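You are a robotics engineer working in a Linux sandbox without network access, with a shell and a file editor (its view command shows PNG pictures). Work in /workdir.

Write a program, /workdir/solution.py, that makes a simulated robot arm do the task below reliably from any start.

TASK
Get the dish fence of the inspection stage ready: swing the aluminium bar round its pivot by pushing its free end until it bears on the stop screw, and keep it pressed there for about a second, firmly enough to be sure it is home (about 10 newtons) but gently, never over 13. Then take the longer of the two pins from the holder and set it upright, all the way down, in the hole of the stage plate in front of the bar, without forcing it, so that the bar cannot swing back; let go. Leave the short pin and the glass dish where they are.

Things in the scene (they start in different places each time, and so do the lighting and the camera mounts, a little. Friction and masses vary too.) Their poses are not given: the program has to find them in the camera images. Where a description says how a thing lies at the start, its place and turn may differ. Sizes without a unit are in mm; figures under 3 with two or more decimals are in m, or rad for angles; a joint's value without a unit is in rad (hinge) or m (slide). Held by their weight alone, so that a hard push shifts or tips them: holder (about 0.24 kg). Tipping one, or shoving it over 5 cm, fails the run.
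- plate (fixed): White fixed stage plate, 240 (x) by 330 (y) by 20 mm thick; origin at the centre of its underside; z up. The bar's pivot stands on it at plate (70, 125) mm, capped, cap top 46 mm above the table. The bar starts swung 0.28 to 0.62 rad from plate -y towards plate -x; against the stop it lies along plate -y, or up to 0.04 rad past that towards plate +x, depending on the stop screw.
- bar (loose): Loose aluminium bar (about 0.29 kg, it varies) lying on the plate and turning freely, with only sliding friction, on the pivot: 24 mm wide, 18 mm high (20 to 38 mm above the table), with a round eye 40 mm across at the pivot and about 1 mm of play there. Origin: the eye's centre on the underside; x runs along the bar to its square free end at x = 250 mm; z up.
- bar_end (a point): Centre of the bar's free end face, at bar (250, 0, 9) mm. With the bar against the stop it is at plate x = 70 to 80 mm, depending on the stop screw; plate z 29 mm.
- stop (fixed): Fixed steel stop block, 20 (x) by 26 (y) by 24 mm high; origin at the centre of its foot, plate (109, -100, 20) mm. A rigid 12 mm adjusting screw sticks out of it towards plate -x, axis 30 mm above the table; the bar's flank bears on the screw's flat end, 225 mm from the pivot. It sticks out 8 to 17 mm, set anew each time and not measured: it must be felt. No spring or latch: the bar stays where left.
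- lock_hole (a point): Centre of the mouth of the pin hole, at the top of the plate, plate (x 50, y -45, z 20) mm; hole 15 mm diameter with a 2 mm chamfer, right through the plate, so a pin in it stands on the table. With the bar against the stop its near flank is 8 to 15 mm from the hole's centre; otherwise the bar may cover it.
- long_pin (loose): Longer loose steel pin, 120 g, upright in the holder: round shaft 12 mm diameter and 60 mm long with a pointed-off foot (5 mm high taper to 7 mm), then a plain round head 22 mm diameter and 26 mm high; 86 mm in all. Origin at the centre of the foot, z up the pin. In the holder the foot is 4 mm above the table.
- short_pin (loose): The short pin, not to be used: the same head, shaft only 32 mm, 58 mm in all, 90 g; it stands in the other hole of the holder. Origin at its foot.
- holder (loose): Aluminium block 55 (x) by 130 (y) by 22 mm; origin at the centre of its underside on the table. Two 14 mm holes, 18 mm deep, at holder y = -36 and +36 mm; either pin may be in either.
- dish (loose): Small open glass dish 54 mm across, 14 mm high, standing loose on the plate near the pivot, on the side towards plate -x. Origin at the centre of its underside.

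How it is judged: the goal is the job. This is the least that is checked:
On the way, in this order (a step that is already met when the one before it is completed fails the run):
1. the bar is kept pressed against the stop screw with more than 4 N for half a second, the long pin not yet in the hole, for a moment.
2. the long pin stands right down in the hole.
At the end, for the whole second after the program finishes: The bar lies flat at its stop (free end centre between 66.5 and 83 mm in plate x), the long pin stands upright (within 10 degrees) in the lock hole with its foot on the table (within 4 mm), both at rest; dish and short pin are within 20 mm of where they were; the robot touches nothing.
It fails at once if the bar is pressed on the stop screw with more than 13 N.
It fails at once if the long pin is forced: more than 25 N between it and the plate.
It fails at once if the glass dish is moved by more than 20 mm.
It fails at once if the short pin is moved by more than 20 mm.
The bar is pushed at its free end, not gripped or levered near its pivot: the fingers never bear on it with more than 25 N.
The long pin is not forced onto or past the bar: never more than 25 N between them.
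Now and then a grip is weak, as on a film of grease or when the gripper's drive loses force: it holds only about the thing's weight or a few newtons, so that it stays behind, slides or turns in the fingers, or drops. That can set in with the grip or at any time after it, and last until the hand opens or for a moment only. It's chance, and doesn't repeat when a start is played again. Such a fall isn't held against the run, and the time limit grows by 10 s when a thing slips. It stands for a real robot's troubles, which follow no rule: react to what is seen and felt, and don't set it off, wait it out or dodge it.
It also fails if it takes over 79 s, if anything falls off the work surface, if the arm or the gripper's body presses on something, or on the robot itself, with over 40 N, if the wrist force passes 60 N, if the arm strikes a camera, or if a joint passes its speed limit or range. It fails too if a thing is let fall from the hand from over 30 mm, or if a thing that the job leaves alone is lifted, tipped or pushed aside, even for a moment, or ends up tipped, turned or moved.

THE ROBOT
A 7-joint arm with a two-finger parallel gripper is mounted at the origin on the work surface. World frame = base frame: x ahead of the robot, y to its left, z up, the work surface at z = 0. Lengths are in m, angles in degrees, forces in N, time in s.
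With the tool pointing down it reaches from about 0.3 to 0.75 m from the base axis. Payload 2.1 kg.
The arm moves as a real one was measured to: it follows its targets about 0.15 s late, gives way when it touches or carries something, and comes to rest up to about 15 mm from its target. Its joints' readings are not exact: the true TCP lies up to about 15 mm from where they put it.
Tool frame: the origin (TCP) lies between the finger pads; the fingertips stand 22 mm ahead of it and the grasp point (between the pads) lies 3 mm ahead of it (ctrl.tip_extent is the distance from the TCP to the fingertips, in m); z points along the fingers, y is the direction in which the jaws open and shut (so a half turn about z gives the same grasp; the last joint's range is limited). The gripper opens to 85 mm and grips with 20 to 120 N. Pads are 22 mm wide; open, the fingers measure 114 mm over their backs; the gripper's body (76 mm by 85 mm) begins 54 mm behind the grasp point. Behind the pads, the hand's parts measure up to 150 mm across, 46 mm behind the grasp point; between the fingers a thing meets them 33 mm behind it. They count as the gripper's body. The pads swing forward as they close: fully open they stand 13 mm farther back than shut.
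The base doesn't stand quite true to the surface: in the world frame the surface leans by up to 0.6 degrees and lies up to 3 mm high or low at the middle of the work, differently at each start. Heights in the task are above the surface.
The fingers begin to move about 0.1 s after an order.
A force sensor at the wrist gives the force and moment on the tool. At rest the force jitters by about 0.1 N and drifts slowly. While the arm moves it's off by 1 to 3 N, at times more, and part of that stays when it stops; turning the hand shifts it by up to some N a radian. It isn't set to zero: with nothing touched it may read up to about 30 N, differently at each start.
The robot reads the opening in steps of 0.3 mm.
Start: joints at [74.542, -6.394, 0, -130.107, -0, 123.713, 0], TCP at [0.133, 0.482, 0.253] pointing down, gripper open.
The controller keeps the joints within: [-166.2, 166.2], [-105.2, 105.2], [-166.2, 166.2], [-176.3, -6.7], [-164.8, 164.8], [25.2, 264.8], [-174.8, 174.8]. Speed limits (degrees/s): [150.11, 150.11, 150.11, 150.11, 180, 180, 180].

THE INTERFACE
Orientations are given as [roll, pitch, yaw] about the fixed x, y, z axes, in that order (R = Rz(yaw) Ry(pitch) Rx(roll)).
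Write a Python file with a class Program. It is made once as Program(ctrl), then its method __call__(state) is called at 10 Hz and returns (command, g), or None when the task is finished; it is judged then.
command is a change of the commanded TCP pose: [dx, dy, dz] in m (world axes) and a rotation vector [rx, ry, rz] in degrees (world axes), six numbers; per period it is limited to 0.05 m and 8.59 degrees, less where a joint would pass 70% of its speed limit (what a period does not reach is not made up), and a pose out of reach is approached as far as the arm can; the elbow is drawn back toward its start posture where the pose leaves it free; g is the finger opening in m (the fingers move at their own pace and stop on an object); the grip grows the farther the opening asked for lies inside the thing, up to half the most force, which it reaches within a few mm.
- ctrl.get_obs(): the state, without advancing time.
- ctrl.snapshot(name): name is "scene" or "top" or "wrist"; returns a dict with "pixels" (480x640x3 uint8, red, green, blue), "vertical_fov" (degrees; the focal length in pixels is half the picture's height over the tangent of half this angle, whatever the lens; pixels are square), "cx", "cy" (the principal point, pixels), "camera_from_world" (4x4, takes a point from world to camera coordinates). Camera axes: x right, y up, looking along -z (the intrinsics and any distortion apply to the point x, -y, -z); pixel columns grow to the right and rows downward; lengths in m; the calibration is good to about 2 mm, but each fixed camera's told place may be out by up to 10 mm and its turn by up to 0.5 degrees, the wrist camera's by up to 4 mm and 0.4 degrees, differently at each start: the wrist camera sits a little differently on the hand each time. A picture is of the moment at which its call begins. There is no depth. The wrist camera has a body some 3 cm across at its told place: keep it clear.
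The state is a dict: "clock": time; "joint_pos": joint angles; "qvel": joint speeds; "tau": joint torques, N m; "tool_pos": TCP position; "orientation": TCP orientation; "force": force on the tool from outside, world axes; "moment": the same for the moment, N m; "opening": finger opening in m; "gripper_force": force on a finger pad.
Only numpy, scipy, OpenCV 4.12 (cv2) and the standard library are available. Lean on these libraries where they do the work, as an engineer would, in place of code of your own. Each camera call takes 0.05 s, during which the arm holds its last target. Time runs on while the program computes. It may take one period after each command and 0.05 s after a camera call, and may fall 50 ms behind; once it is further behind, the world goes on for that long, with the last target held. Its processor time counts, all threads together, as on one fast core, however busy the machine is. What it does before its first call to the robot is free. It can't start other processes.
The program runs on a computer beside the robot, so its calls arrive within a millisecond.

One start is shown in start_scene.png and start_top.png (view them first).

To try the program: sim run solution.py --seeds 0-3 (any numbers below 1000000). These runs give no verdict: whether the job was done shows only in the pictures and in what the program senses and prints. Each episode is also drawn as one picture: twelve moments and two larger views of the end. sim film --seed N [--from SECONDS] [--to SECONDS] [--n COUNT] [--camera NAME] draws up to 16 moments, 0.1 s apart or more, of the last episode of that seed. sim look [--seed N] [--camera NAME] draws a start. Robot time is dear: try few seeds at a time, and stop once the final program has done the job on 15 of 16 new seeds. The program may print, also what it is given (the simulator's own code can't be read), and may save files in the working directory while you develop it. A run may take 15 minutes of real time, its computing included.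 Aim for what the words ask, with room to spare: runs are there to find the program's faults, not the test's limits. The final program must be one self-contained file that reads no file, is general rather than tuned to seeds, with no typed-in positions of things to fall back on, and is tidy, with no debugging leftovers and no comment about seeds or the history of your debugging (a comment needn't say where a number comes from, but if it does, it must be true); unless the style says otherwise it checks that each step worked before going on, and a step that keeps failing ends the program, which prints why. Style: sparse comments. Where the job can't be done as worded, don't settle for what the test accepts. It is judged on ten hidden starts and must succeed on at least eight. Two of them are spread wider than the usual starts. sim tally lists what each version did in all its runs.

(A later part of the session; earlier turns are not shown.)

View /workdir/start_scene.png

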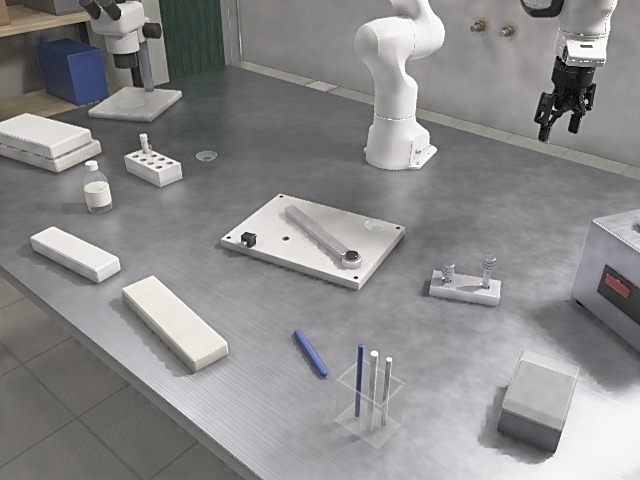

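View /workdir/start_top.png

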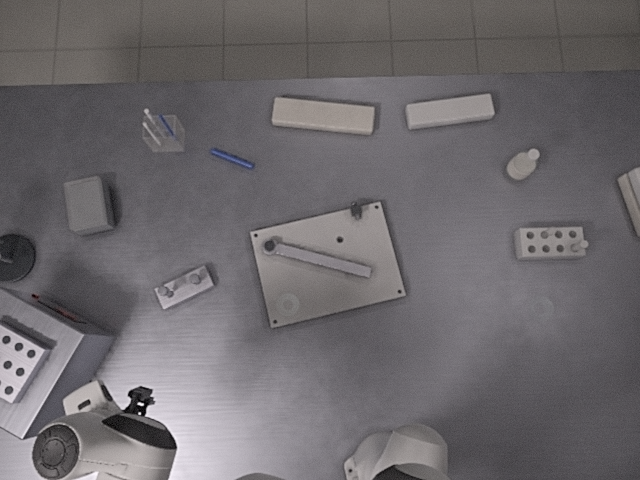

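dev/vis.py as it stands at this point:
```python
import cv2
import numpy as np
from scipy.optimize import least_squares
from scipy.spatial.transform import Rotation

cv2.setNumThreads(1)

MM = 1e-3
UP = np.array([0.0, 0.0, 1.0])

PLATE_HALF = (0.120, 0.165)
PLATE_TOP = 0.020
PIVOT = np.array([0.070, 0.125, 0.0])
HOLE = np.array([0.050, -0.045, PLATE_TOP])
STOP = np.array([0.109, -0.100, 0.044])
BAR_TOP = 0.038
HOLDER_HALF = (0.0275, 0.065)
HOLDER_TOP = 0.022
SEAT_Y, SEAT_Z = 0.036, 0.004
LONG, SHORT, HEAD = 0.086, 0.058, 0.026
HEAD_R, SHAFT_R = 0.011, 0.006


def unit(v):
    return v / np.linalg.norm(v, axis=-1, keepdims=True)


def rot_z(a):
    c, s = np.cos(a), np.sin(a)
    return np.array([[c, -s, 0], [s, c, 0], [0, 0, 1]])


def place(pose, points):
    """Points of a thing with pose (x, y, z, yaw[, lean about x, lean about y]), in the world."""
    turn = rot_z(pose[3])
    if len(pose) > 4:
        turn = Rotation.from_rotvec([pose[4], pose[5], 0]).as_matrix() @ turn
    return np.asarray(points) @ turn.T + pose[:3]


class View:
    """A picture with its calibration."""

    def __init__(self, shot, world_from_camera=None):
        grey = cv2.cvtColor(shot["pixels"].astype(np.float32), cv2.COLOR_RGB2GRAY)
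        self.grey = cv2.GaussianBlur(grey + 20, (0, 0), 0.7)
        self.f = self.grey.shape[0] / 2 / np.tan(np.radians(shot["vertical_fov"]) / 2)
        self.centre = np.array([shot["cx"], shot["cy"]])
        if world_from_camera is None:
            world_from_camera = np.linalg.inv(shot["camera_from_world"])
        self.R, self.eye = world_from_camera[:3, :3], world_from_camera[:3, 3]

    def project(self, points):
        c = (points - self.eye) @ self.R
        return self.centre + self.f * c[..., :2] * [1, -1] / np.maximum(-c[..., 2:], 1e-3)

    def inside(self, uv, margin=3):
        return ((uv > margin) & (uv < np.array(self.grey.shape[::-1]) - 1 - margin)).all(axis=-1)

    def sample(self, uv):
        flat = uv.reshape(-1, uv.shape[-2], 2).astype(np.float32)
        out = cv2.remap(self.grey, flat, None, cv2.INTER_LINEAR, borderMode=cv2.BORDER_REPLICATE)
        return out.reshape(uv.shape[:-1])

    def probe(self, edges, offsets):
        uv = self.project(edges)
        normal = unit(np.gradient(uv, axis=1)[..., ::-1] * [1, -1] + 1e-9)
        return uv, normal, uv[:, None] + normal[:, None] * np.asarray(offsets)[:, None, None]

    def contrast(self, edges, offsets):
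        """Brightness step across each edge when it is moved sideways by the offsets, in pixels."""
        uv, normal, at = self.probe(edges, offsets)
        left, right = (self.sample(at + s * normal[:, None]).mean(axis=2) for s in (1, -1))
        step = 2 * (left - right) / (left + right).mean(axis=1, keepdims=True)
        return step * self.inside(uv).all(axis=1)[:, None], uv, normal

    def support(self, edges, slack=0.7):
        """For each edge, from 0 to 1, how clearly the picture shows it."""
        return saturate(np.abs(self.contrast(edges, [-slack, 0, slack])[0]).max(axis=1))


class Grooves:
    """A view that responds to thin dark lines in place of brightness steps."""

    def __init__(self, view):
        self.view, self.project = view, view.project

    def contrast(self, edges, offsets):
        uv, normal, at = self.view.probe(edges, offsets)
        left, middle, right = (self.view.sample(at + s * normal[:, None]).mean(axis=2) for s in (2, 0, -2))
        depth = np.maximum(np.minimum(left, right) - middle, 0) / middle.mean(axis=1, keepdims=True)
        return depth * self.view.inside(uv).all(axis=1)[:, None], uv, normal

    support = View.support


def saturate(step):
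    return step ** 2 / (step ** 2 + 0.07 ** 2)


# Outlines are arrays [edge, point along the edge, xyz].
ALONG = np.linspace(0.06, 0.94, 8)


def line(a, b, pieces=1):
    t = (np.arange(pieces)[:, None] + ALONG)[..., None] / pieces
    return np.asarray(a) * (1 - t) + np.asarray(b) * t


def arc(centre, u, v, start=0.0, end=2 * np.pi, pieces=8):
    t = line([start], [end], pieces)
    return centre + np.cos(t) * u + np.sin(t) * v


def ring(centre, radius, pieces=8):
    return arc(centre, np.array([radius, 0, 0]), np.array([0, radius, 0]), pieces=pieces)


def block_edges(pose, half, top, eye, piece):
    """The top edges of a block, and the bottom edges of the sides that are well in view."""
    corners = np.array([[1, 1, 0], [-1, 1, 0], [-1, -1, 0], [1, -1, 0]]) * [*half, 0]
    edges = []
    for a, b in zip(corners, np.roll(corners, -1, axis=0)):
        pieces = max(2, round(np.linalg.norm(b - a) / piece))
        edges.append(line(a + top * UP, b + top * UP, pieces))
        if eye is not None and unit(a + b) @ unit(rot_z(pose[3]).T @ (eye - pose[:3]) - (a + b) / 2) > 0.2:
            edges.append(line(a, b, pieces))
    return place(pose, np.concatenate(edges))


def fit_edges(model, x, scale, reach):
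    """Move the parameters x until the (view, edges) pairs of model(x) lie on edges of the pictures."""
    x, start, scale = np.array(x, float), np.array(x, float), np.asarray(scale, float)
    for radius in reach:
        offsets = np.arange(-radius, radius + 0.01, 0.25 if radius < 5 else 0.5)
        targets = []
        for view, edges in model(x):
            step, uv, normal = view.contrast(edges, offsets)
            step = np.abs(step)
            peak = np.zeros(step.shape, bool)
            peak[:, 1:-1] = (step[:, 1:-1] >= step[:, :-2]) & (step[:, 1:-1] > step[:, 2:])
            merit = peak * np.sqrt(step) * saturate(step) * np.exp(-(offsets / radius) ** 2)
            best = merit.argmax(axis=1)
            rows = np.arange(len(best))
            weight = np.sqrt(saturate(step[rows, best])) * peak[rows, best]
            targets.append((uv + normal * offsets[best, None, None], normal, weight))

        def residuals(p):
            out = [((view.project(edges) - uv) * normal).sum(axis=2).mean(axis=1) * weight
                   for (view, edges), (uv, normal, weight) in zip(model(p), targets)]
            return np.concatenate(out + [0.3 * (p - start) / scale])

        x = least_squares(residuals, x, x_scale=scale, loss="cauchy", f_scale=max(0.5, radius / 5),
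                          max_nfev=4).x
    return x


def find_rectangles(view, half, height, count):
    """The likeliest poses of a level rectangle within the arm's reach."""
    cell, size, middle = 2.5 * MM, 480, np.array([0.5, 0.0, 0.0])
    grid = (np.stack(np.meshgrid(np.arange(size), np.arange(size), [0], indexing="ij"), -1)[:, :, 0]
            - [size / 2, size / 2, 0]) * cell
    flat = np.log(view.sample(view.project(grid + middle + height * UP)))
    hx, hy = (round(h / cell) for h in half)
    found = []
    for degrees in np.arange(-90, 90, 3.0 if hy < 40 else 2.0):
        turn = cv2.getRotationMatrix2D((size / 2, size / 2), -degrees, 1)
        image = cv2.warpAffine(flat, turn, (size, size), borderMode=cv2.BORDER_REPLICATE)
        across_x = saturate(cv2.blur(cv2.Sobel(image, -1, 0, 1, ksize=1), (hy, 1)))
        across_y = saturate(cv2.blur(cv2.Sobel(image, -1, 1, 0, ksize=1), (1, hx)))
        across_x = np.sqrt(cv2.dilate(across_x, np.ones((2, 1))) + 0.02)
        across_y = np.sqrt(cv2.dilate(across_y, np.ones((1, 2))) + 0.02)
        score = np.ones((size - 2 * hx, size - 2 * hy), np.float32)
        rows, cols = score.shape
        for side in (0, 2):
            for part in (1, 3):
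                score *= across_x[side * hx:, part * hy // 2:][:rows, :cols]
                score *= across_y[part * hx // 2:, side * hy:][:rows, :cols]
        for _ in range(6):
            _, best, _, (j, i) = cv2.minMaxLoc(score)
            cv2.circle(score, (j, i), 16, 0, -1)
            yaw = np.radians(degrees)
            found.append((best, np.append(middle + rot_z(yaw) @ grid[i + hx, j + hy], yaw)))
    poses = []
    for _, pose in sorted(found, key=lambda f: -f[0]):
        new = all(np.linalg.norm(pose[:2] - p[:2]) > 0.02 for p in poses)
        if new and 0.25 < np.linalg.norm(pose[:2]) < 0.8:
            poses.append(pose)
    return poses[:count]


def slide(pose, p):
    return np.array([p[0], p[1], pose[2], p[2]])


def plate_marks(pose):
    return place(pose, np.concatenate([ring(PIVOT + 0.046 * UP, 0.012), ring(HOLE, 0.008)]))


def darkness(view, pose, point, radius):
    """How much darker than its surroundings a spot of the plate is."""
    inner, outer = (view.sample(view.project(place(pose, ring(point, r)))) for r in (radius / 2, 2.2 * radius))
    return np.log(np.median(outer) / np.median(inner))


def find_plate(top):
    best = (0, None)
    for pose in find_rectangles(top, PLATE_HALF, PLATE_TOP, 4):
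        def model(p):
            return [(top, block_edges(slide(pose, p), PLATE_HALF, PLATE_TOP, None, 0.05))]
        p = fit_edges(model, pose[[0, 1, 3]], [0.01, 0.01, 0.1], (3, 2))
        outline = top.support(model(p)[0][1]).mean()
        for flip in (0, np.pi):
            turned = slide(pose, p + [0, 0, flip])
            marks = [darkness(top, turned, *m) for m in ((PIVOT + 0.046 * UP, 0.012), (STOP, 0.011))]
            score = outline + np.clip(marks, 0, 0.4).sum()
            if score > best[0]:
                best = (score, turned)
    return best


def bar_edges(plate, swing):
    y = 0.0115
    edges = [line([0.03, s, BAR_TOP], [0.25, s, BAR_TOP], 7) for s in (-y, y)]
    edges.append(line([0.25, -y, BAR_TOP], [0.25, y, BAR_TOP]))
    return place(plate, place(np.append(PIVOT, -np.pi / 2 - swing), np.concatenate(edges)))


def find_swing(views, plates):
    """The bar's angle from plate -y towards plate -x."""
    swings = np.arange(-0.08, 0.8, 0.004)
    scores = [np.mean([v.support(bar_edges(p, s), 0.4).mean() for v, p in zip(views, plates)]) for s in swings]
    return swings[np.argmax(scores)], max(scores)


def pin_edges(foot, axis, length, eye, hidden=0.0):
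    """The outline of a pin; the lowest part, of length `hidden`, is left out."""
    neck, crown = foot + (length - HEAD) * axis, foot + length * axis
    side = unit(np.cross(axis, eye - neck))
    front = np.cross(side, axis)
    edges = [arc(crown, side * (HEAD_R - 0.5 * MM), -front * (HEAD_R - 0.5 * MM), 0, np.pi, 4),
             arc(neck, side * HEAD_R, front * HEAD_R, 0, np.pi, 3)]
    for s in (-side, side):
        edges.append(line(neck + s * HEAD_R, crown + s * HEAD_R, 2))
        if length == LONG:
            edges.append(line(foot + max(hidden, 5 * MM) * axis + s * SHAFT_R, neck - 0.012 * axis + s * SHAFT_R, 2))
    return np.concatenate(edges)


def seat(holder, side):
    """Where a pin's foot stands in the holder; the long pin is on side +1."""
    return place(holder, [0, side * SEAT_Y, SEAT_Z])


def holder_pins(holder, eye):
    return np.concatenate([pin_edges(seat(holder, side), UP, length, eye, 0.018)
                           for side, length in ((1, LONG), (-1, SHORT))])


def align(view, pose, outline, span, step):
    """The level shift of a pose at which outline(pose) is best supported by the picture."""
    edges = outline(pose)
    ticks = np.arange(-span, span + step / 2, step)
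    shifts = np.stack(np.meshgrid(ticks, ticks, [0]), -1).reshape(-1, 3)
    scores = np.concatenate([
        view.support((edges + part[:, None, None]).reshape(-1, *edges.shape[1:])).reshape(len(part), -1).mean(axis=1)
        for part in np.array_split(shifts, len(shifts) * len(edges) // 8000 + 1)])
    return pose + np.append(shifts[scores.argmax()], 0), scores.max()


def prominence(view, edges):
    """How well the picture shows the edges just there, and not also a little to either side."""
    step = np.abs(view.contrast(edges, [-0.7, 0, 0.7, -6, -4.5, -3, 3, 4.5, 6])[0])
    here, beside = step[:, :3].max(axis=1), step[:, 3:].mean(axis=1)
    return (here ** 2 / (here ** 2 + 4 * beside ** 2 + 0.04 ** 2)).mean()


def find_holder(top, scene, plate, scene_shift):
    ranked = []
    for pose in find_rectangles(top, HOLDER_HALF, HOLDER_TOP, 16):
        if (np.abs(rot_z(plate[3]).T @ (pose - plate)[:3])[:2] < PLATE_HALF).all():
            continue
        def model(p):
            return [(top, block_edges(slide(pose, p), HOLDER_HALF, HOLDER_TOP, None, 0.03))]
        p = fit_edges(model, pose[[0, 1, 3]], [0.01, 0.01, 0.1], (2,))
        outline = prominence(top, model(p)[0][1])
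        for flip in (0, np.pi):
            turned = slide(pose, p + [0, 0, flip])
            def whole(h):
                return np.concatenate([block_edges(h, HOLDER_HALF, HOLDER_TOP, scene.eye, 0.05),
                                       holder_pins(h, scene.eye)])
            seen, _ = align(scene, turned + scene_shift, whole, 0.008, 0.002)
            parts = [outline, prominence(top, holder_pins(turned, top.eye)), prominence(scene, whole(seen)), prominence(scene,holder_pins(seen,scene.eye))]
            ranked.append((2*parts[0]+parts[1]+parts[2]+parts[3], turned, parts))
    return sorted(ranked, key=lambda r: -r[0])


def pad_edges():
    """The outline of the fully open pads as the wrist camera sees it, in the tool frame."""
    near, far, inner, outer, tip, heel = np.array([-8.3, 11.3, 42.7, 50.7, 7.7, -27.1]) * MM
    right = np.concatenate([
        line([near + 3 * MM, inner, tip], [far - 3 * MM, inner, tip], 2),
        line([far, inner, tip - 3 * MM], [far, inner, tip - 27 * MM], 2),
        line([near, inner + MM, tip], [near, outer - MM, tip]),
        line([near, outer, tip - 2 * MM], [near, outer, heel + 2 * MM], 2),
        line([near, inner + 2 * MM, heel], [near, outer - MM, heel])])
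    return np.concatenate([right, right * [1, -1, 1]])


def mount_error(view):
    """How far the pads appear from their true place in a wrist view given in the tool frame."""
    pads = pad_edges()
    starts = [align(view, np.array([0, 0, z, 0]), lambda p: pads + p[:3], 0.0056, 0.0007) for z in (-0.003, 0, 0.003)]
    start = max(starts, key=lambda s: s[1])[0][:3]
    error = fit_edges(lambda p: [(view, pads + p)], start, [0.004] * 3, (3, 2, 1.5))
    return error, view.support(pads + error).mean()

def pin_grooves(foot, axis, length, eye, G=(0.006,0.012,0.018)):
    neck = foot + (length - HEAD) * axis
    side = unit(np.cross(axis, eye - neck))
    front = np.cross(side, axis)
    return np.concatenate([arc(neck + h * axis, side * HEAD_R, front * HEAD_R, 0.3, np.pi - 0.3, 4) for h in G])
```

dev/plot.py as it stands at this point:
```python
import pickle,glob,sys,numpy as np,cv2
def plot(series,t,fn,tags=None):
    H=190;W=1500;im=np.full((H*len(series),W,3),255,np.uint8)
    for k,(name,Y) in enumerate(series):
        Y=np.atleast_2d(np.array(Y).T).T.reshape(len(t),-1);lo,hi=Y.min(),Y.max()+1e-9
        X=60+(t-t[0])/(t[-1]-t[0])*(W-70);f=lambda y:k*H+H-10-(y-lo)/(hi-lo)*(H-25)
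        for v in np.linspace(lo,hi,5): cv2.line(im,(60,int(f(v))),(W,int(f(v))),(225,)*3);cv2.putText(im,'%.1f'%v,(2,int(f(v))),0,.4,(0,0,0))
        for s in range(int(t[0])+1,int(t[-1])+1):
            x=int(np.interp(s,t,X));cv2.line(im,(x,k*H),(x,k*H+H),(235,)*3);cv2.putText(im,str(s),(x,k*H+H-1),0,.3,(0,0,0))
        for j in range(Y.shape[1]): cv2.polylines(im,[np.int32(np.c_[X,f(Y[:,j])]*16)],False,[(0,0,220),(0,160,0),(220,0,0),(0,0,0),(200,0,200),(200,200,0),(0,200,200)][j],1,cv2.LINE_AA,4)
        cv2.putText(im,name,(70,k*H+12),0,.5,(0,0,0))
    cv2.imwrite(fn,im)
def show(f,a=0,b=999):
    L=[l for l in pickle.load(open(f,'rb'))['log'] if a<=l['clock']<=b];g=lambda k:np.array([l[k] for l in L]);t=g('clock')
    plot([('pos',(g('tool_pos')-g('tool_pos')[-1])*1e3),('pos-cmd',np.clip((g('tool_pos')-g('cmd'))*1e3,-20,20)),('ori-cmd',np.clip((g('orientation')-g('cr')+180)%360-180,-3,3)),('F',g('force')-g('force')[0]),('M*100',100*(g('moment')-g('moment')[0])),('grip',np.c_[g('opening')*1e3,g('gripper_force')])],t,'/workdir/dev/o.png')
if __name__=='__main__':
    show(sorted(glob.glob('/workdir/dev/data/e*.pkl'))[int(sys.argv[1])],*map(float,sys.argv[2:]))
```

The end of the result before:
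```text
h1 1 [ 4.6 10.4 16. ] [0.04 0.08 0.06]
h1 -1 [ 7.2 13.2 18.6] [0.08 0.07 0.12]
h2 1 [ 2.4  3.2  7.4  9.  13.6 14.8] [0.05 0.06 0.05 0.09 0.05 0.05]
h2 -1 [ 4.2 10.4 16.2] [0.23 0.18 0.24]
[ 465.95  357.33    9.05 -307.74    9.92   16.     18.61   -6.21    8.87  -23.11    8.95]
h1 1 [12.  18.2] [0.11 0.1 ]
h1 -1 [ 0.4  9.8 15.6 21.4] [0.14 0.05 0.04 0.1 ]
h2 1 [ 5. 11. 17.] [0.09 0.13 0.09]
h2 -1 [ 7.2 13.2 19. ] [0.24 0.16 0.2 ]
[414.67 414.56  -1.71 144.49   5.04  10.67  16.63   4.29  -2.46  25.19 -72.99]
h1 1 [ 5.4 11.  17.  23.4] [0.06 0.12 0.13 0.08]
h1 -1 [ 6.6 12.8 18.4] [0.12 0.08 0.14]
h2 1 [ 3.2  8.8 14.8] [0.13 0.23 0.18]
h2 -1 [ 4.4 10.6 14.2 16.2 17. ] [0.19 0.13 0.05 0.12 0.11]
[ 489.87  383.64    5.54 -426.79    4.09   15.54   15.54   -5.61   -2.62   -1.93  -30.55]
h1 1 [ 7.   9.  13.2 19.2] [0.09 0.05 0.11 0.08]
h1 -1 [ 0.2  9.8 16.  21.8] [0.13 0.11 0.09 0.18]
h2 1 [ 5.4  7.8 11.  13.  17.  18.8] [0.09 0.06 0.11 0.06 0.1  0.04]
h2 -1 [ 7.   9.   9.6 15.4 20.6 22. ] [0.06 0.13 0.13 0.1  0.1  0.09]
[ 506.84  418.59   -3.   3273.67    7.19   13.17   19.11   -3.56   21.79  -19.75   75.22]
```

```bash
cd /workdir; cat > dev/p1_vision.py <<'E'
"""Swing the fence bar against its stop screw, press it home, and lock it with the long pin."""
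from collections import deque

import cv2
import numpy as np
from scipy.optimize import least_squares
from scipy.spatial.transform import Rotation

cv2.setNumThreads(1)

MM = 1e-3
X, Y, UP = np.eye(3)

# Shapes of the things, each in its own frame.
PLATE_HALF, PLATE_TOP = (0.120, 0.165), 0.020
PIVOT = np.array([0.070, 0.125, 0.0])
CAP = PIVOT + 0.046 * UP
HOLE = np.array([0.050, -0.045, PLATE_TOP])
STOP = np.array([0.109, -0.100, 0.044])
CORNER_SCREWS = [np.array([x, y, PLATE_TOP]) for x in (-0.1081, 0.1081) for y in (-0.1533, 0.1533)]
BAR_LENGTH, BAR_HALF, BAR_TOP = 0.250, 0.012, 0.038
HOLDER_HALF, HOLDER_TOP = (0.0275, 0.065), 0.022
SEAT_Y, SEAT_Z = 0.036, 0.004
LONG, SHORT, HEAD, TAPER = 0.086, 0.058, 0.026, 0.005
HEAD_R, SHAFT_R, FOOT_R = 0.011, 0.006, 0.0035
GROOVES = (0.006, 0.012, 0.018)


class Failure(Exception):
    pass


# ---------------------------------------------------------------- geometry

def unit(v):
    return v / np.linalg.norm(v, axis=-1, keepdims=True)


def rot_z(a):
    c, s = np.cos(a), np.sin(a)
    return np.array([[c, -s, 0], [s, c, 0], [0, 0, 1]])


def axes(pose):
    """The axes of a thing with pose (x, y, z, yaw[, lean about x, lean about y])."""
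    if len(pose) == 4:
        return rot_z(pose[3])
    return Rotation.from_rotvec([pose[4], pose[5], 0]).as_matrix() @ rot_z(pose[3])


def place(pose, points):
    return np.asarray(points) @ axes(pose).T + pose[:3]


def local(pose, points):
    return (points - pose[:3]) @ axes(pose)


def moved(pose, shift):
    return np.concatenate([pose[:3] + shift, pose[3:]])


def grid(step, x=0.0, y=0.0, z=0.0):
    """Shifts that fill a box of the given half sizes."""
    ticks = [step * np.arange(-round(half / step), round(half / step) + 1) for half in (x, y, z)]
    return np.stack(np.meshgrid(*ticks), -1).reshape(-1, 3)


def angle(a, b):
    return np.degrees(np.arccos(np.clip(a @ b, -1, 1)))


# ---------------------------------------------------------------- outlines: [edge, point on it, xyz]

def line(a, b, pieces=1):
    t = (np.arange(pieces)[:, None] + np.linspace(0.06, 0.94, 8))[..., None] / pieces
    return np.asarray(a) * (1 - t) + np.asarray(b) * t


def arc(centre, u, v, start, end, pieces):
    t = line([start], [end], pieces)
    return centre + np.cos(t) * u + np.sin(t) * v


def ring(centre, radius, pieces=8):
    return arc(centre, radius * X, radius * Y, 0, 2 * np.pi, pieces)


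def block_edges(pose, half, top, piece, eye=None):
    """The top edges of a block and, given an eye, the bottom edges of the sides facing it."""
    corners = np.array([[1, 1, 0], [-1, 1, 0], [-1, -1, 0], [1, -1, 0]]) * [*half, 0]
    edges = []
    for a, b in zip(corners, np.roll(corners, -1, axis=0)):
        pieces = max(2, round(np.linalg.norm(b - a) / piece))
        edges.append(line(a + top * UP, b + top * UP, pieces))
        if eye is not None and unit(a + b) @ unit(local(pose, eye) - (a + b) / 2) > 0.2:
            edges.append(line(a, b, pieces))
    return place(pose, np.concatenate(edges))


def plate_edges(pose):
    marks = [ring(s, 0.005, 6) for s in CORNER_SCREWS] + [ring(HOLE, 0.0082), ring(CAP, 0.0125)]
    return np.concatenate([block_edges(pose, PLATE_HALF, PLATE_TOP, 0.04), place(pose, np.concatenate(marks))])


def bar_frame(swing):
    return np.append(PIVOT, -np.pi / 2 - swing)


def bar_edges(plate, swing):
    y = BAR_HALF - 0.5 * MM
    edges = [line([0.03, s, BAR_TOP], [BAR_LENGTH, s, BAR_TOP], 7) for s in (-y, y)]
    edges.append(line([BAR_LENGTH, -y, BAR_TOP], [BAR_LENGTH, y, BAR_TOP]))
    return place(plate, place(bar_frame(swing), np.concatenate(edges)))


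def pad_edges():
    """The fully open pads as the wrist camera sees them, in the tool frame."""
    near, far, inner, outer, tip, heel = np.array([-8.3, 11.3, 42.7, 50.7, 7.7, -27.1]) * MM
    one = np.concatenate([
        line([near + 3 * MM, inner, tip], [far - 3 * MM, inner, tip], 2),
        line([far, inner, tip - 3 * MM], [far, inner, tip - 27 * MM], 2),
        line([near, inner + MM, tip], [near, outer - MM, tip]),
        line([near, outer, tip - 2 * MM], [near, outer, heel + 2 * MM], 2),
        line([near, inner + 2 * MM, heel], [near, outer - MM, heel])])
    return np.concatenate([one, one * [1, -1, 1]])


class Pin:
    """A pin's pose: the middle of its head, and its axis from foot to head."""

    def __init__(self, head, axis, length=LONG):
        self.head, self.axis, self.length = head, unit(axis), length
        self.foot = head - (length - HEAD / 2) * self.axis
        self.neck = head - HEAD / 2 * self.axis

    @classmethod
    def standing(cls, foot, axis=UP, length=LONG):
        return cls(foot + (length - HEAD / 2) * unit(axis), axis, length)

    def to_world(self, tool):
        return Pin(tool[:3, :3] @ self.head + tool[:3, 3], tool[:3, :3] @ self.axis)

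    def to_tool(self, tool):
        return self.to_world(np.linalg.inv(tool))

    def across(self, eye):
        side = unit(np.cross(self.axis, eye - self.neck))
        return side, np.cross(side, self.axis)

    def edges(self, eye, sunk):
        """The outline, without the lowest `sunk` metres."""
        side, front = self.across(eye)
        crown = self.neck + HEAD * self.axis
        edges = [arc(crown, side * (HEAD_R - 0.7 * MM), -front * (HEAD_R - 0.7 * MM), 0, np.pi, 4),
                 arc(self.neck, side * HEAD_R, front * HEAD_R, 0, np.pi, 3)]
        low = self.foot + max(sunk, TAPER) * self.axis
        for s in (-side, side):
            edges.append(line(self.neck + s * HEAD_R, crown + s * HEAD_R, 2))
            if self.length == LONG:
                edges.append(line(low + s * SHAFT_R, self.neck - 0.016 * self.axis + s * SHAFT_R, 2 if sunk else 3))
        if not sunk:
            edges.append(arc(low, side * SHAFT_R, front * SHAFT_R, 0, np.pi, 4))
        return np.concatenate(edges)

    def grooves(self, eye):
        side, front = self.across(eye)
        return np.concatenate([arc(self.neck + h * self.axis, side * HEAD_R, front * HEAD_R, 0.3, np.pi - 0.3, 4)
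                               for h in GROOVES])

    def parts(self, view, sunk=0.0):
        return [(view, self.edges(view.eye, sunk)), (DarkLines(view), self.grooves(view.eye))]


def seated(holder, side, length):
    return Pin.standing(place(holder, [0, side * SEAT_Y, SEAT_Z]), UP, length)


def holder_pins(holder, eye):
    """Both pins' outlines. A holder's pose is always turned so that the long pin is on its +y side."""
    return np.concatenate([seated(holder, 1, LONG).edges(eye, 0.018), seated(holder, -1, SHORT).edges(eye, 0.018)])


# ---------------------------------------------------------------- matching outlines to pictures

class View:
    """A picture with its calibration."""

    def __init__(self, shot, camera=None):
        grey = cv2.cvtColor(shot["pixels"].astype(np.float32), cv2.COLOR_RGB2GRAY)
        self.grey = cv2.GaussianBlur(grey + 20, (0, 0), 0.7)
        self.f = grey.shape[0] / 2 / np.tan(np.radians(shot["vertical_fov"]) / 2)
        self.centre = np.array([shot["cx"], shot["cy"]])
        if camera is None:
            camera = np.linalg.inv(shot["camera_from_world"])
        self.R, self.eye = camera[:3, :3], camera[:3, 3]

    def project(self, points):
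        c = (points - self.eye) @ self.R
        return self.centre + self.f * c[..., :2] * [1, -1] / np.maximum(-c[..., 2:], 1e-3)

    def inside(self, uv):
        return ((uv > 3) & (uv < np.array(self.grey.shape[::-1]) - 4)).all(axis=(-1, -2))

    def sample(self, uv):
        flat = uv.reshape(len(uv), -1, 2).astype(np.float32)
        out = cv2.remap(self.grey, flat, None, cv2.INTER_LINEAR, borderMode=cv2.BORDER_REPLICATE)
        return out.reshape(uv.shape[:-1])

    def profiles(self, edges, offsets, taps):
        """Mean brightness along each edge moved sideways by offset + tap pixels: [tap][edge, offset]."""
        uv = self.project(edges).astype(np.float32)
        normal = unit(np.gradient(uv, axis=1)[..., ::-1] * np.float32([1, -1]) + np.float32(1e-9))
        out = [self.sample(uv[:, None] + normal[:, None] * np.float32(np.add(offsets, tap))[:, None, None])
               for tap in taps]
        return [o.mean(axis=2) for o in out], uv, normal

    def response(self, edges, offsets):
        (left, right), uv, normal = self.profiles(edges, offsets, (-1, 1))
        step = 2 * np.abs(left - right) / (left + right).mean(axis=1, keepdims=True)
        return step * self.inside(uv)[:, None], uv, normal


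class DarkLines:
    """A view that responds to thin dark lines in place of brightness steps."""

    def __init__(self, view):
        self.view, self.project = view, view.project

    def response(self, edges, offsets):
        (left, middle, right), uv, normal = self.view.profiles(edges, offsets, (-2, 0, 2))
        depth = np.maximum(np.minimum(left, right) - middle, 0) / middle.mean(axis=1, keepdims=True)
        return depth * self.view.inside(uv)[:, None], uv, normal


def saturate(step):
    return step ** 2 / (step ** 2 + 0.07 ** 2)


def support(parts, shifts=np.zeros((1, 3)), slack=0.0):
    """From 0 to 1, how clearly the (view, edges) parts are seen at each of the shifts."""
    offsets = [-slack, slack] if slack else [0]
    total = 0
    for view, edges in parts:
        chunks = np.array_split(shifts, len(shifts) * len(edges) // 8000 + 1)
        steps = [view.response((edges + c[:, None, None]).reshape(-1, *edges.shape[1:]), offsets)[0] for c in chunks]
        total = total + saturate(np.concatenate(steps).max(axis=1)).reshape(len(shifts), -1).sum(axis=1)
    return total / sum(len(edges) for _, edges in parts)


def best_shift(parts, shifts, slack=0.0):
    scores = support(parts, shifts, slack)
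    return scores.max(), shifts[scores.argmax()]


def best_of(scored):
    return max(scored, key=lambda s: s[0])


def prominence(view, edges):
    """From 0 to 1, how much better the edges are seen just there than a little to either side."""
    step = view.response(edges, [-0.7, 0, 0.7, -6, -4.5, -3, 3, 4.5, 6])[0]
    here, beside = step[:, :3].max(axis=1), step[:, 3:].mean(axis=1)
    return (here ** 2 / (here ** 2 + 4 * beside ** 2 + 0.04 ** 2)).mean()


def fit_edges(model, start, spread, reaches):
    """Parameters near `start` for which the (view, edges) parts of model(x) lie on the pictures' edges."""
    start, spread = np.array(start, float), np.asarray(spread, float)
    x = np.zeros(len(start))
    for reach in reaches:
        offsets = np.arange(-reach, reach + 0.01, 0.25 if reach < 5 else 0.5)
        targets = []
        for view, edges in model(start + x * spread):
            step, uv, normal = view.response(edges, offsets)
            peak = np.zeros(step.shape, bool)
            peak[:, 1:-1] = (step[:, 1:-1] >= step[:, :-2]) & (step[:, 1:-1] > step[:, 2:])
            best = (peak * np.sqrt(step) * saturate(step) * np.exp(-(offsets / reach) ** 2)).argmax(axis=1)
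            weight = (np.sqrt(saturate(step)) * peak)[np.arange(len(best)), best]
            targets.append((uv + normal * offsets[best, None, None], normal, weight))

        def residuals(dx):
            misses = [((view.project(edges) - uv) * normal).sum(axis=2).mean(axis=1) * weight
                      for (view, edges), (uv, normal, weight) in zip(model(start + (x + dx) * spread), targets)]
            return np.concatenate(misses + [0.5 * (x + dx)])

        x = x + least_squares(residuals, 0 * x, loss="cauchy", f_scale=max(0.5, reach / 5), max_nfev=4).x
    return start + x * spread


# ---------------------------------------------------------------- finding the things

def find_rectangles(view, half, height, count):
    """The likeliest poses of a level rectangle within the arm's reach."""
    cell, size, middle = 2.5 * MM, 480, np.array([0.5, 0.0, 0.0])
    cells = (np.moveaxis(np.indices((size, size, 1))[..., 0], 0, -1) - [size / 2, size / 2, 0]) * cell
    flat = np.log(view.sample(view.project(cells + middle + height * UP)))
    hx, hy = (round(h / cell) for h in half)
    rows, cols = size - 2 * hx, size - 2 * hy
    found = []
    for degrees in np.arange(-90, 90, 3.0 if hy < 40 else 2.0):
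        turn = cv2.getRotationMatrix2D((size / 2, size / 2), -degrees, 1)
        image = cv2.warpAffine(flat, turn, (size, size), borderMode=cv2.BORDER_REPLICATE)
        across_x = saturate(cv2.blur(cv2.Sobel(image, -1, 0, 1, ksize=1), (hy, 1)))
        across_y = saturate(cv2.blur(cv2.Sobel(image, -1, 1, 0, ksize=1), (1, hx)))
        across_x = cv2.dilate(across_x, np.ones((2, 1))) + 0.02
        across_y = cv2.dilate(across_y, np.ones((1, 2))) + 0.02
        score = np.ones((rows, cols), np.float32)
        for side in (0, 2):
            for part in (1, 3):
                score *= across_x[side * hx:, part * hy // 2:][:rows, :cols]
                score *= across_y[part * hx // 2:, side * hy:][:rows, :cols]
        yaw = np.radians(degrees)
        for _ in range(6):
            _, best, _, (j, i) = cv2.minMaxLoc(score)
            cv2.circle(score, (j, i), 16, 0, -1)
            found.append((best, np.append(middle + rot_z(yaw) @ cells[i + hx, j + hy], yaw)))
    poses = []
    for _, pose in sorted(found, key=lambda f: -f[0]):
        if 0.25 < np.hypot(*pose[:2]) < 0.85 and all(np.hypot(*(pose - p)[:2]) > 0.02 for p in poses):
            poses.append(pose)
            if len(poses) == count:
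                break
    return [fit_edges(lambda p: [(view, block_edges(p, half, height, 0.03))], pose, [0.01, 0.01, 1e-5, 0.1], (3, 2))
            for pose in poses]


def both_ways(pose):
    return pose, pose + [0, 0, 0, np.pi]


def find_plate(top):
    def darkness(pose, spot):
        inner, outer = (np.median(top.sample(top.project(place(pose, ring(spot, r))))) for r in (0.006, 0.025))
        return np.clip(np.log(outer / inner), 0, 0.4)

    score, pose = best_of(
        (support([(top, plate_edges(p))], slack=0.5)[0] + darkness(p, CAP) + darkness(p, STOP), p)
        for pose in find_rectangles(top, PLATE_HALF, PLATE_TOP, 4) for p in both_ways(pose))
    if score < 0.7:
        raise Failure("the plate is not to be seen from above")
    return pose


def find_holders(top, scene, plate):
    """Possible holder poses, the likeliest first."""
    _, mismatch = best_shift([(scene, plate_edges(plate))], grid(0.003, 0.045, 0.045), 0.5)
    ranked = []
    for pose in find_rectangles(top, HOLDER_HALF, HOLDER_TOP, 16):
        if (np.abs(local(plate, pose[:3])[:2]) < PLATE_HALF).all():
            continue
        outline = prominence(top, block_edges(pose, HOLDER_HALF, HOLDER_TOP, 0.03))
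        scored = []
        for p in both_ways(pose):
            pins = holder_pins(moved(p, mismatch), scene.eye)
            whole = np.concatenate([pins, block_edges(moved(p, mismatch), HOLDER_HALF, HOLDER_TOP, 0.05, scene.eye)])
            _, shift = best_shift([(scene, whole)], grid(0.002, 0.008, 0.008), 0.5)
            scored.append((2 * outline + prominence(top, holder_pins(p, top.eye))
                           + prominence(scene, whole + shift) + prominence(scene, pins + shift), p))
        ranked.append(best_of(scored))
    return [pose for _, pose in sorted(ranked, key=lambda r: -r[0])]


def find_swing(view, plate):
    """The bar's angle from plate -y towards plate -x."""
    return best_of((prominence(view, bar_edges(plate, s)) + support([(view, bar_edges(plate, s))])[0], s)
                   for s in np.arange(-0.08, 0.8, 0.003))[1]


def mount_error(view):
    """How far the open pads appear from their true place, in a wrist view given in the tool frame."""
    pads = pad_edges()
    _, start = best_shift([(view, pads)], np.concatenate([grid(0.0007, 0.0056, 0.0056) + z * UP
                                                          for z in (-0.003, 0, 0.003)]), 0.5)
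    error = fit_edges(lambda p: [(view, pads + p)], start, [0.006] * 3, (3, 2, 1.5))
    return support([(view, pads + error)], slack=0.5)[0], error


def locate_plate(view, rough):
    shifts = np.concatenate([grid(0.0025, 0.04, 0.04) + z * UP for z in (-0.012, 0, 0.012)])
    _, shift = best_shift([(view, plate_edges(rough)[::2])], shifts, 1.0)
    pose = fit_edges(lambda p: [(view, plate_edges(p))], np.r_[moved(rough, shift), 0, 0],
                     [0.02] * 3 + [0.05] * 3, (8, 5, 3, 2))
    return support([(view, plate_edges(pose))], slack=0.5)[0], pose


def relocate_plate(view, plate):
    """The plate's pose trimmed from close by, where only a part of it is in view."""
    def model(shift):
        pose = moved(plate, shift)
        return [(view, plate_edges(pose)), (view, place(pose, ring(HOLE, 0.0082, 12)))]

    _, shift = best_shift(model(np.zeros(3)), grid(0.0007, 0.006, 0.006))
    return moved(plate, fit_edges(model, shift, [0.003, 0.003, 0.001], (3, 2)))


def holder_parts(view, holder):
    return ([(view, block_edges(holder, HOLDER_HALF, HOLDER_TOP, 0.03))]
            + seated(holder, 1, LONG).parts(view, 0.018) + seated(holder, -1, SHORT).parts(view, 0.018))


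def locate_holder(view, rough):
    """The holder's pose in a wrist view, which also settles which pin is the long one."""
    scored = []
    for pose in both_ways(rough):
        edges = np.concatenate([block_edges(pose, HOLDER_HALF, HOLDER_TOP, 0.03), holder_pins(pose, view.eye)])
        pose = moved(pose, best_shift([(view, edges)], grid(0.002, 0.028, 0.028), 0.8)[1])
        turns = [pose + [0, 0, 0, turn] for turn in (-0.04, -0.02, 0, 0.02, 0.04)]
        _, shift, pose = best_of((*best_shift(holder_parts(view, p), grid(0.0008, 0.004, 0.0024)), p) for p in turns)
        pose = fit_edges(lambda p: holder_parts(view, p), moved(pose, shift), [0.004, 0.004, 0.003, 0.03], (2, 1.5))
        scored.append((support(holder_parts(view, pose)[1:], slack=0.5)[0], pose))
    return best_of(scored)


def locate_standing(view, foot, sunk, span):
    """A long pin that stands with its foot about at `foot`, its head up to `span` off the upright."""
    upright = Pin.standing(foot)
    _, shift = best_shift(upright.parts(view, sunk), grid(0.0005, span, span))

    def pin(p):
        return Pin(p[:3], p[:3] - foot - [p[3], p[4], 0])

    p = fit_edges(lambda p: pin(p).parts(view, sunk), np.r_[upright.head + shift, shift[:2] / 2],
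                  [0.003, 0.003, 0.001, 0.002, 0.002], (2, 1.5))
    return support(pin(p).parts(view, sunk), slack=0.5)[0], pin(p)


def locate_held(view, expected, wide):
    """The long pin between the pads, in a wrist view given in the tool frame."""
    def pin(p):
        return Pin(p[:3], np.array([np.sin(p[3]), p[4], -np.cos(p[3])]))

    start = np.r_[expected.head * [1, 0, 1], np.arctan2(expected.axis[0], -expected.axis[2]), 0]
    if wide:
        turns, shifts = np.arange(-0.3, 0.31, 0.02), grid(0.001, 0.008, 0, 0.02) + 0.012 * UP
    else:
        turns, shifts = np.arange(-0.06, 0.061, 0.012), grid(0.0006, 0.003, 0.0006, 0.0018)
    turned = [start + [0, 0, 0, turn, 0] for turn in turns]
    _, shift, start = best_of((*best_shift(pin(p).parts(view), shifts), p) for p in turned)
    p = fit_edges(lambda p: pin(p).parts(view), moved(start, shift), [0.003, 0.001, 0.003, 0.04, 0.02], (2.5, 2, 1.5))
    return support(pin(p).parts(view), slack=0.5)[0], pin(p)
E
cat > dev/p2_arm.py <<'E'


# ---------------------------------------------------------------- the arm

PERIOD = 0.1
OPEN = 0.085


def pointing_down(yaw):
    return Rotation.from_euler("xyz", [np.pi, 0, yaw])


class Arm:
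    """Steers the measured tool pose to a goal. Motions are generators that yield once a period."""

    def __init__(self, ctrl):
        self.ctrl = ctrl
        self.sense(ctrl.get_obs())
        self.goal, self.goal_turn = self.position.copy(), self.turn
        self.sent, self.sent_turn = self.goal.copy(), self.turn
        self.history = deque([(self.goal.copy(), self.turn)] * 3, maxlen=3)
        self.trim, self.trim_turn = np.zeros(3), np.zeros(3)
        self.trimming = True
        self.jaws = OPEN
        self.zero = self.force.copy()
        self.camera_fix = np.eye(4)
        self.mount = None

    def sense(self, state):
        self.state = state
        self.position = np.array(state["tool_pos"])
        self.turn = Rotation.from_euler("xyz", state["orientation"], degrees=True)
        self.force = np.array(state["force"])

    @property
    def load(self):
        return self.force - self.zero

    @property
    def tool(self):
        tool = np.eye(4)
        tool[:3, :3], tool[:3, 3] = self.turn.as_matrix(), self.position
        return tool

    def command(self):
        """Friction leaves the arm short of its target: an integral trim takes that up."""
        if self.trimming:
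            (older, older_turn), (old, old_turn) = self.history[0], self.history[1]
            spin = (old_turn * older_turn.inv()).as_rotvec()
            gain = 0.3 / (1 + (np.linalg.norm(old - older) / 0.01) ** 2 + (np.linalg.norm(spin) / 0.02) ** 2)
            self.trim += gain * (0.75 * old + 0.25 * older - self.position)
            self.trim_turn += 0.7 * gain * ((old_turn * self.turn.inv()).as_rotvec() - 0.25 * spin)
            self.trim, self.trim_turn = np.clip(self.trim, -0.025, 0.025), np.clip(self.trim_turn, -0.07, 0.07)
        self.history.append((self.goal.copy(), self.goal_turn))
        target, target_turn = self.goal + self.trim, Rotation.from_rotvec(self.trim_turn) * self.goal_turn
        step = np.r_[target - self.sent, (target_turn * self.sent_turn.inv()).as_rotvec(degrees=True)]
        self.sent, self.sent_turn = target, target_turn
        return step, self.jaws

    def resume_trimming(self):
        """After contact: make the present pose the goal, without changing the target sent."""
        self.goal, self.goal_turn = self.position.copy(), self.turn
        self.trim, self.trim_turn = self.sent - self.goal, (self.sent_turn * self.turn.inv()).as_rotvec()
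        self.history.extend([(self.goal.copy(), self.turn)] * 3)
        self.trimming = True

    def wait(self, seconds):
        for _ in range(round(seconds / PERIOD)):
            yield

    def tare(self, seconds=0.3):
        readings = []
        for _ in self.wait(seconds):
            yield
            readings.append(self.force)
        self.zero = np.mean(readings, axis=0)

    def follow(self, points, turn=None, speed=0.25, stop=None):
        """Move smoothly through the points; True if stop() cut it short."""
        points = np.vstack([self.goal, points])
        along = np.r_[0, np.cumsum(np.linalg.norm(np.diff(points, axis=0), axis=1) + 1e-9)]
        first = self.goal_turn
        spin = np.zeros(3) if turn is None else (turn * first.inv()).as_rotvec()
        seconds = max(along[-1] / speed, np.sqrt(along[-1] / 0.15), np.linalg.norm(spin) / 0.75)
        for t in np.linspace(0, 1, int(seconds / PERIOD) + 2)[1:]:
            share = t * t * (3 - 2 * t)
            self.goal = np.array([np.interp(share * along[-1], along, column) for column in points.T])
            self.goal_turn = Rotation.from_rotvec(share * spin) * first
            yield
            if stop and stop():
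                return True
        return False

    def settle(self, tolerance=1.5 * MM, patience=1.5):
        for _ in self.wait(patience):
            before = self.position
            yield
            if (np.linalg.norm(self.goal - self.position) < tolerance and np.linalg.norm(self.position - before) < MM
                    and (self.goal_turn * self.turn.inv()).magnitude() < 0.012):
                return
        if np.linalg.norm(self.goal - self.position) > 0.015:
            raise Failure(f"the arm does not get to {self.goal.round(3)}")

    def set_jaws(self, opening, speed=0.15):
        self.jaws = self.state["opening"]
        while self.jaws != opening:
            self.jaws = float(np.clip(opening, self.jaws - speed * PERIOD, self.jaws + speed * PERIOD))
            yield

    def calibrate_camera(self):
        """Measure where the wrist camera sits from how the open pads appear in it."""
        self.sense(self.ctrl.get_obs())
        shot = self.ctrl.snapshot("wrist")
        told = np.linalg.inv(shot["camera_from_world"] @ self.tool)
        score, error = mount_error(View(shot, told))
        if score < 0.6:
            raise Failure("the wrist camera does not show the pads")
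        self.camera_fix[:3, 3] = -error @ told[:3, :3]
        self.mount = told @ self.camera_fix

    def look(self):
        shot = self.ctrl.snapshot("wrist")
        return View(shot, np.linalg.inv(shot["camera_from_world"]) @ self.camera_fix)

    def look_in_hand(self):
        return View(self.ctrl.snapshot("wrist"), self.mount)
E
cat > dev/p3_job.py <<'E'


# ---------------------------------------------------------------- the job

PUSH_RADIUS = 0.233
PAD_HALF = 0.011
PRESS = 10.0
GRIP, READY = 0.008, 0.046
GRIP_DEPTH = 0.001
CARRY_HEIGHT = 0.075


class Program:
    def __init__(self, ctrl):
        self.ctrl = ctrl
        self.arm = Arm(ctrl)
        self.steps = self.job()

    def __call__(self, state):
        self.arm.sense(state)
        try:
            next(self.steps)
        except StopIteration:
            return None
        except Failure as failure:
            self.say(f"giving up: {failure}")
            return None
        return self.arm.command()

    def say(self, text):
        print(f"{self.arm.state['clock']:5.1f} s  {text}")

    def job(self):
        top, scene = View(self.ctrl.snapshot("top")), View(self.ctrl.snapshot("scene"))
        rough = find_plate(top)
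        holders = find_holders(top, scene, rough)
        yield
        yield from self.survey_plate(rough)
        yield from self.close_fence()
        yield from self.survey_holder([moved(h, (self.plate - np.r_[rough, 0, 0])[:3]) for h in holders[:3]])
        yield from self.take_standing(seated(self.holder, 1, LONG).foot, self.holder_turn)
        yield from self.carry()
        yield from self.insert()
        yield from self.release()

    def survey_plate(self, rough):
        arm = self.arm
        yield from arm.follow(place(rough, [0.0, -0.03, 0.2]), pointing_down(rough[3]), 0.3)
        yield from arm.settle(0.004)
        arm.calibrate_camera()
        view = arm.look()
        score, self.plate = locate_plate(view, rough)
        if score < 0.6:
            raise Failure("the plate is not where it was seen from above")
        self.swing = find_swing(view, self.plate)
        self.say(f"plate {score:.2f} {self.plate.round(4)} swing {self.swing:.3f}")
        self.plate_turn = Rotation.from_matrix(axes(self.plate)) * pointing_down(0)

    def pusher(self, swing, gap=0.0):
        """Where the TCP is when the shut fingers stand `gap` behind the bar's free end."""
        behind = BAR_HALF + PAD_HALF * np.cos(swing) + 0.008 * abs(np.sin(swing)) + gap
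        height = PLATE_TOP + 0.007 + self.ctrl.tip_extent
        return place(self.plate, place(bar_frame(swing), [PUSH_RADIUS, -behind, height]))

    def close_fence(self):
        arm = self.arm
        arm.jaws = 0.0
        start = self.pusher(self.swing, 0.012)
        yield from arm.follow(start + 0.035 * UP, self.plate_turn)
        yield from arm.settle(0.003)
        yield from arm.tare(0.2)
        if (yield from arm.follow(start, speed=0.04, stop=lambda: arm.load[2] > 6)):
            raise Failure("the fingers met something on the way down behind the bar")
        yield from arm.settle()
        yield from arm.tare(0.2)
        path = [self.pusher(s) for s in np.linspace(self.swing, 0.025, 20)]
        yield from arm.follow(path, speed=0.05, stop=lambda: np.linalg.norm(arm.load) > 6)
        yield from self.press()
        forward = axes(self.plate)[:, 0]
        yield from arm.follow(arm.goal - 0.012 * forward, speed=0.03)
        arm.resume_trimming()
        yield from arm.follow([arm.goal - 0.006 * forward + 0.03 * UP, place(self.plate, [0.03, -0.05, 0.15])])
        arm.jaws = OPEN
        yield from arm.settle(0.004)
        self.swing = find_swing(arm.look(), self.plate)
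        self.say(f"swing {self.swing:.3f} load {arm.load.round(2)}")

    def press(self):
        arm = self.arm
        forward = axes(self.plate)[:, 0]
        yield from arm.wait(0.2)
        arm.trimming = False
        held, forces = 0, []
        for _ in arm.wait(10):
            force = -arm.load @ forward
            forces.append(force)
            held = held + 1 if abs(force - PRESS) < 1 else 0
            if held > 11:
                break
            arm.goal = arm.goal + forward * np.clip(0.07 * (PRESS - force), -1.0, 0.7) * MM
            yield
        self.say(f"press {np.round(forces, 1)}")

    def survey_holder(self, candidates):
        arm = self.arm
        for rough in candidates:
            self.holder_turn = pointing_down((rough[3] + np.pi / 2) % np.pi - np.pi / 2)
            yield from arm.follow(place(rough, [0, 0.5 * SEAT_Y, 0.16]), self.holder_turn, 0.3)
            yield from arm.settle(0.004)
            score, self.holder = locate_holder(arm.look(), rough)
            self.say(f"holder {score:.2f} {self.holder.round(4)} {rough.round(4)}")
            if score > 0.45:
                return
        raise Failure("the holder was not found")

    def take_standing(self, foot, turn):
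        arm = self.arm
        pin = Pin.standing(foot)
        yield from arm.follow(pin.head + 0.045 * UP, turn)
        arm.jaws = READY
        yield from arm.settle()
        score, pin = locate_standing(arm.look(), foot, 0.018, 0.004)
        self.say(f"pin {score:.2f} {((pin.head - Pin.standing(foot).head) / MM).round(1)} {pin.axis.round(3)}")
        yield from arm.tare(0.2)
        yield from arm.follow(pin.head - GRIP_DEPTH * UP, speed=0.05, stop=lambda: arm.load[2] > 5)
        yield from arm.settle(MM)
        score, pin = locate_standing(arm.look(), pin.head - (LONG - HEAD / 2) * UP, 0.018, 0.002)
        self.say(f"pin {score:.2f} {((pin.head - Pin.standing(foot).head) / MM).round(1)} {pin.axis.round(3)}")
        yield from arm.follow(pin.head - GRIP_DEPTH * UP)
        yield from arm.settle(0.5 * MM, 1.0)
        yield from arm.tare(0.2)
        arm.trimming = False
        yield from arm.set_jaws(0.028)
        yield from arm.set_jaws(GRIP, 0.03)
        yield from arm.wait(0.2)
        self.held = pin.to_tool(arm.tool)
        self.say(f"grip {arm.state['opening']:.4f} {arm.state['gripper_force']:.1f} {arm.load.round(1)}")
        arm.resume_trimming()
        yield from arm.follow(arm.goal + 0.024 * UP, speed=0.025)
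        yield from arm.follow(arm.goal + (CARRY_HEIGHT - 0.028) * UP)

    def over(self, foot):
        """Where the TCP is when the held pin's foot is at `foot`."""
        return foot - self.insert_turn.apply(self.held.foot)

    def carry(self):
        arm = self.arm
        self.insert_turn = self.plate_turn
        way = [[0.0, 0.17, CARRY_HEIGHT], [0.02, 0.05, CARRY_HEIGHT], HOLE + 0.035 * UP]
        yield from arm.follow([self.over(place(self.plate, p)) for p in way], self.insert_turn, 0.2)
        yield from arm.settle(0.002)

    def insert(self):
        arm = self.arm
        self.say(f"expected {(self.held.head / MM).round(1)} {self.held.axis.round(3)}")
        for height in (0.024, 0.010):
            score, self.held = locate_held(arm.look_in_hand(), self.held, False)
            before = self.plate
            self.plate = relocate_plate(arm.look(), self.plate)
            self.say(f"held {score:.2f} {(self.held.head / MM).round(1)} {self.held.axis.round(3)} {(self.held.foot / MM).round(1)} {((self.plate - before)[:3] / MM).round(1)}")
            up = axes(self.plate)[:, 2]
            self.insert_turn = Rotation.align_vectors(up, self.plate_turn.apply(self.held.axis))[0] * self.plate_turn
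            yield from arm.follow(self.over(place(self.plate, HOLE + height * UP)), self.insert_turn, 0.04)
            yield from arm.settle(0.6 * MM, 1.2)
        yield from arm.tare(0.2)
        arm.look()
        for _ in arm.wait(6):
            foot = local(self.plate, self.held.to_world(arm.tool).foot)
            if arm.load[2] > 4:
                break
            arm.goal = arm.goal - up * (1.5 if foot[2] > 0.006 else 0.6) * MM
            yield
        self.say(f"down {((foot - HOLE * [1, 1, 0]) / MM).round(1)} {arm.load.round(1)}")
        arm.trimming = False
        yield from arm.wait(0.3)
        arm.look()

    def release(self):
        arm = self.arm
        yield from arm.set_jaws(0.028, 0.02)
        yield from arm.set_jaws(READY)
        arm.resume_trimming()
        yield from arm.follow(arm.goal + 0.055 * UP, speed=0.08)
        yield from arm.settle(0.003)
        foot = place(self.plate, HOLE * [1, 1, 0])
        score, pin = locate_standing(arm.look(), foot, 0.02, 0.012)
        self.say(f"final {score:.2f} {((pin.head - Pin.standing(foot).head) / MM).round(1)} {pin.axis.round(3)}")
E
cat > dev/wrap.py <<'E'


import pickle, time, os, uuid
class _Ctrl:
    def __init__(s, c): s.c=c; s.tip_extent=c.tip_extent; s.shots=[]
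    def get_obs(s): return s.c.get_obs()
    def snapshot(s, n):
        st=s.c.get_obs(); x=s.c.snapshot(n); s.shots.append((n,st,x)); return x
_P=Program
class Program(_P):
    def __init__(s, c):
        s._c=_Ctrl(c); s._log=[]; s._id=uuid.uuid4().hex[:5]; print('ID',s._id); _P.__init__(s,s._c)
    def _save(s):
        pickle.dump(dict(log=s._log,shots=s._c.shots,mount=s.arm.mount,fix=s.arm.camera_fix,plate=getattr(s,'plate',None),holder=getattr(s,'holder',None)),open(f'/workdir/dev/data/r{s._id}.pkl','wb'))
    def __del__(s): pass
    def __call__(s, st):
        try: r=_P.__call__(s,st)
        except BaseException: s._save(); raise
        s._log.append(dict(st,cmd=s.arm.goal.copy(),sent=s.arm.sent.copy(),cr=s.arm.goal_turn.as_euler('xyz',degrees=True),zero=s.arm.zero.copy()))
        if r is None or len(s._log)%100==0: s._save()
        return r
E
cat > dev/build.sh <<'E'
cd /workdir; cat dev/p1_vision.py dev/p2_arm.py dev/p3_job.py > solution.py; cat solution.py dev/wrap.py > dev/logged.py
E
sed -i "s#show(sorted.*#show('/workdir/dev/data/r%s.pkl'%sys.argv[1],*map(float,sys.argv[2:]))#; s#g('force')-g('force')\[0\]#g('force')-g('zero')#; s#-20,20#-8,8#; s#'pos-cmd'#'pos-goal'#" dev/plot.py
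sh dev/build.sh; sim run dev/logged.py --seeds 1
```

```text
seed 1: ran (44.95 s, 1.5 s of it while the program computed)
  peaks (forces smoothed over 0.04 s; joint_speed as a share of its limit): {'wrist_N': 19.21, 'joint_speed': 0.37}
  printed:
    ID ca5a9
      4.2 s  plate 0.91 [ 0.5441 -0.0544  0.0044  0.2612 -0.0232  0.0008] swing 0.514
     20.4 s  press [1.2 1.7 1.5 1.9 2.2 2.2 2.1 2.3 2.2 2.3 2.1 2.1 2.4 2.6 2.3 2.5 2.2 2.3
     2.3 2.2 2.4 2.4 2.6 2.8 3.1 2.7 2.7 2.8 2.9 2.7 2.7 2.9 2.9 2.7 2.8 2.8
     3.2 3.2 2.9 3.1 3.4 3.4 3.5 3.2 3.2 3.4 3.5 3.3 3.6 3.5 3.4 3.4 3.6 3.6
     3.4 3.8 3.7 3.9 3.6 3.7 3.7 3.6 3.8 3.7 3.8 3.6 3.7 3.9 3.6 3.7 3.5 3.5
     3.7 3.7 3.8 3.3 3.4 3.5 3.7 3.6 3.6 3.8 4.  3.6 3.4 3.6 3.6 3.8 3.9 3.6
     3.5 3.7 3.6 3.9 3.8 3.7 3.6 4.  3.7 3.5]
     22.8 s  swing 0.181 load [0.12 0.12 0.2 ]
     25.4 s  holder 0.51 [ 0.479   0.2805  0.004  -0.3378] [ 0.4731  0.274   0.0044 -0.3431]
     27.6 s  pin 0.64 [-0.   1.2 -0.2] [-0.009  0.016  1.   ]
     30.4 s  pin 0.75 [-0.6  2.3 -0.6] [-0.008  0.014  1.   ]
     32.7 s  grip 0.0207 58.5 [ 0.1 -0.  -0. ]
     37.1 s  expected [-0.1  0.1 -0.6] [-0.013 -0.01  -1.   ]
     37.1 s  held 0.79 [ 1.7 -0.1  2.1] [ 0.007 -0.007 -1.   ] [ 1.2  0.4 75.1] [-0.8 -0.  -0.3]
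     38.8 s  held 0.74 [ 1.7 -0.1  2.1] [ 0.006 -0.007 -1.   ] [ 1.2  0.5 75.1] [-0.2  0.2  0. ]
     41.1 s  down [ 0.3  0.7 32.8] [-0.6  0.7  5.8]
     43.5 s  final 0.08 [ 3.5 -4.   0. ] [ 0.026 -0.024  0.999]
seed 1 drawn, picture: /workdir/pics/film_31_1.png
1 run
```

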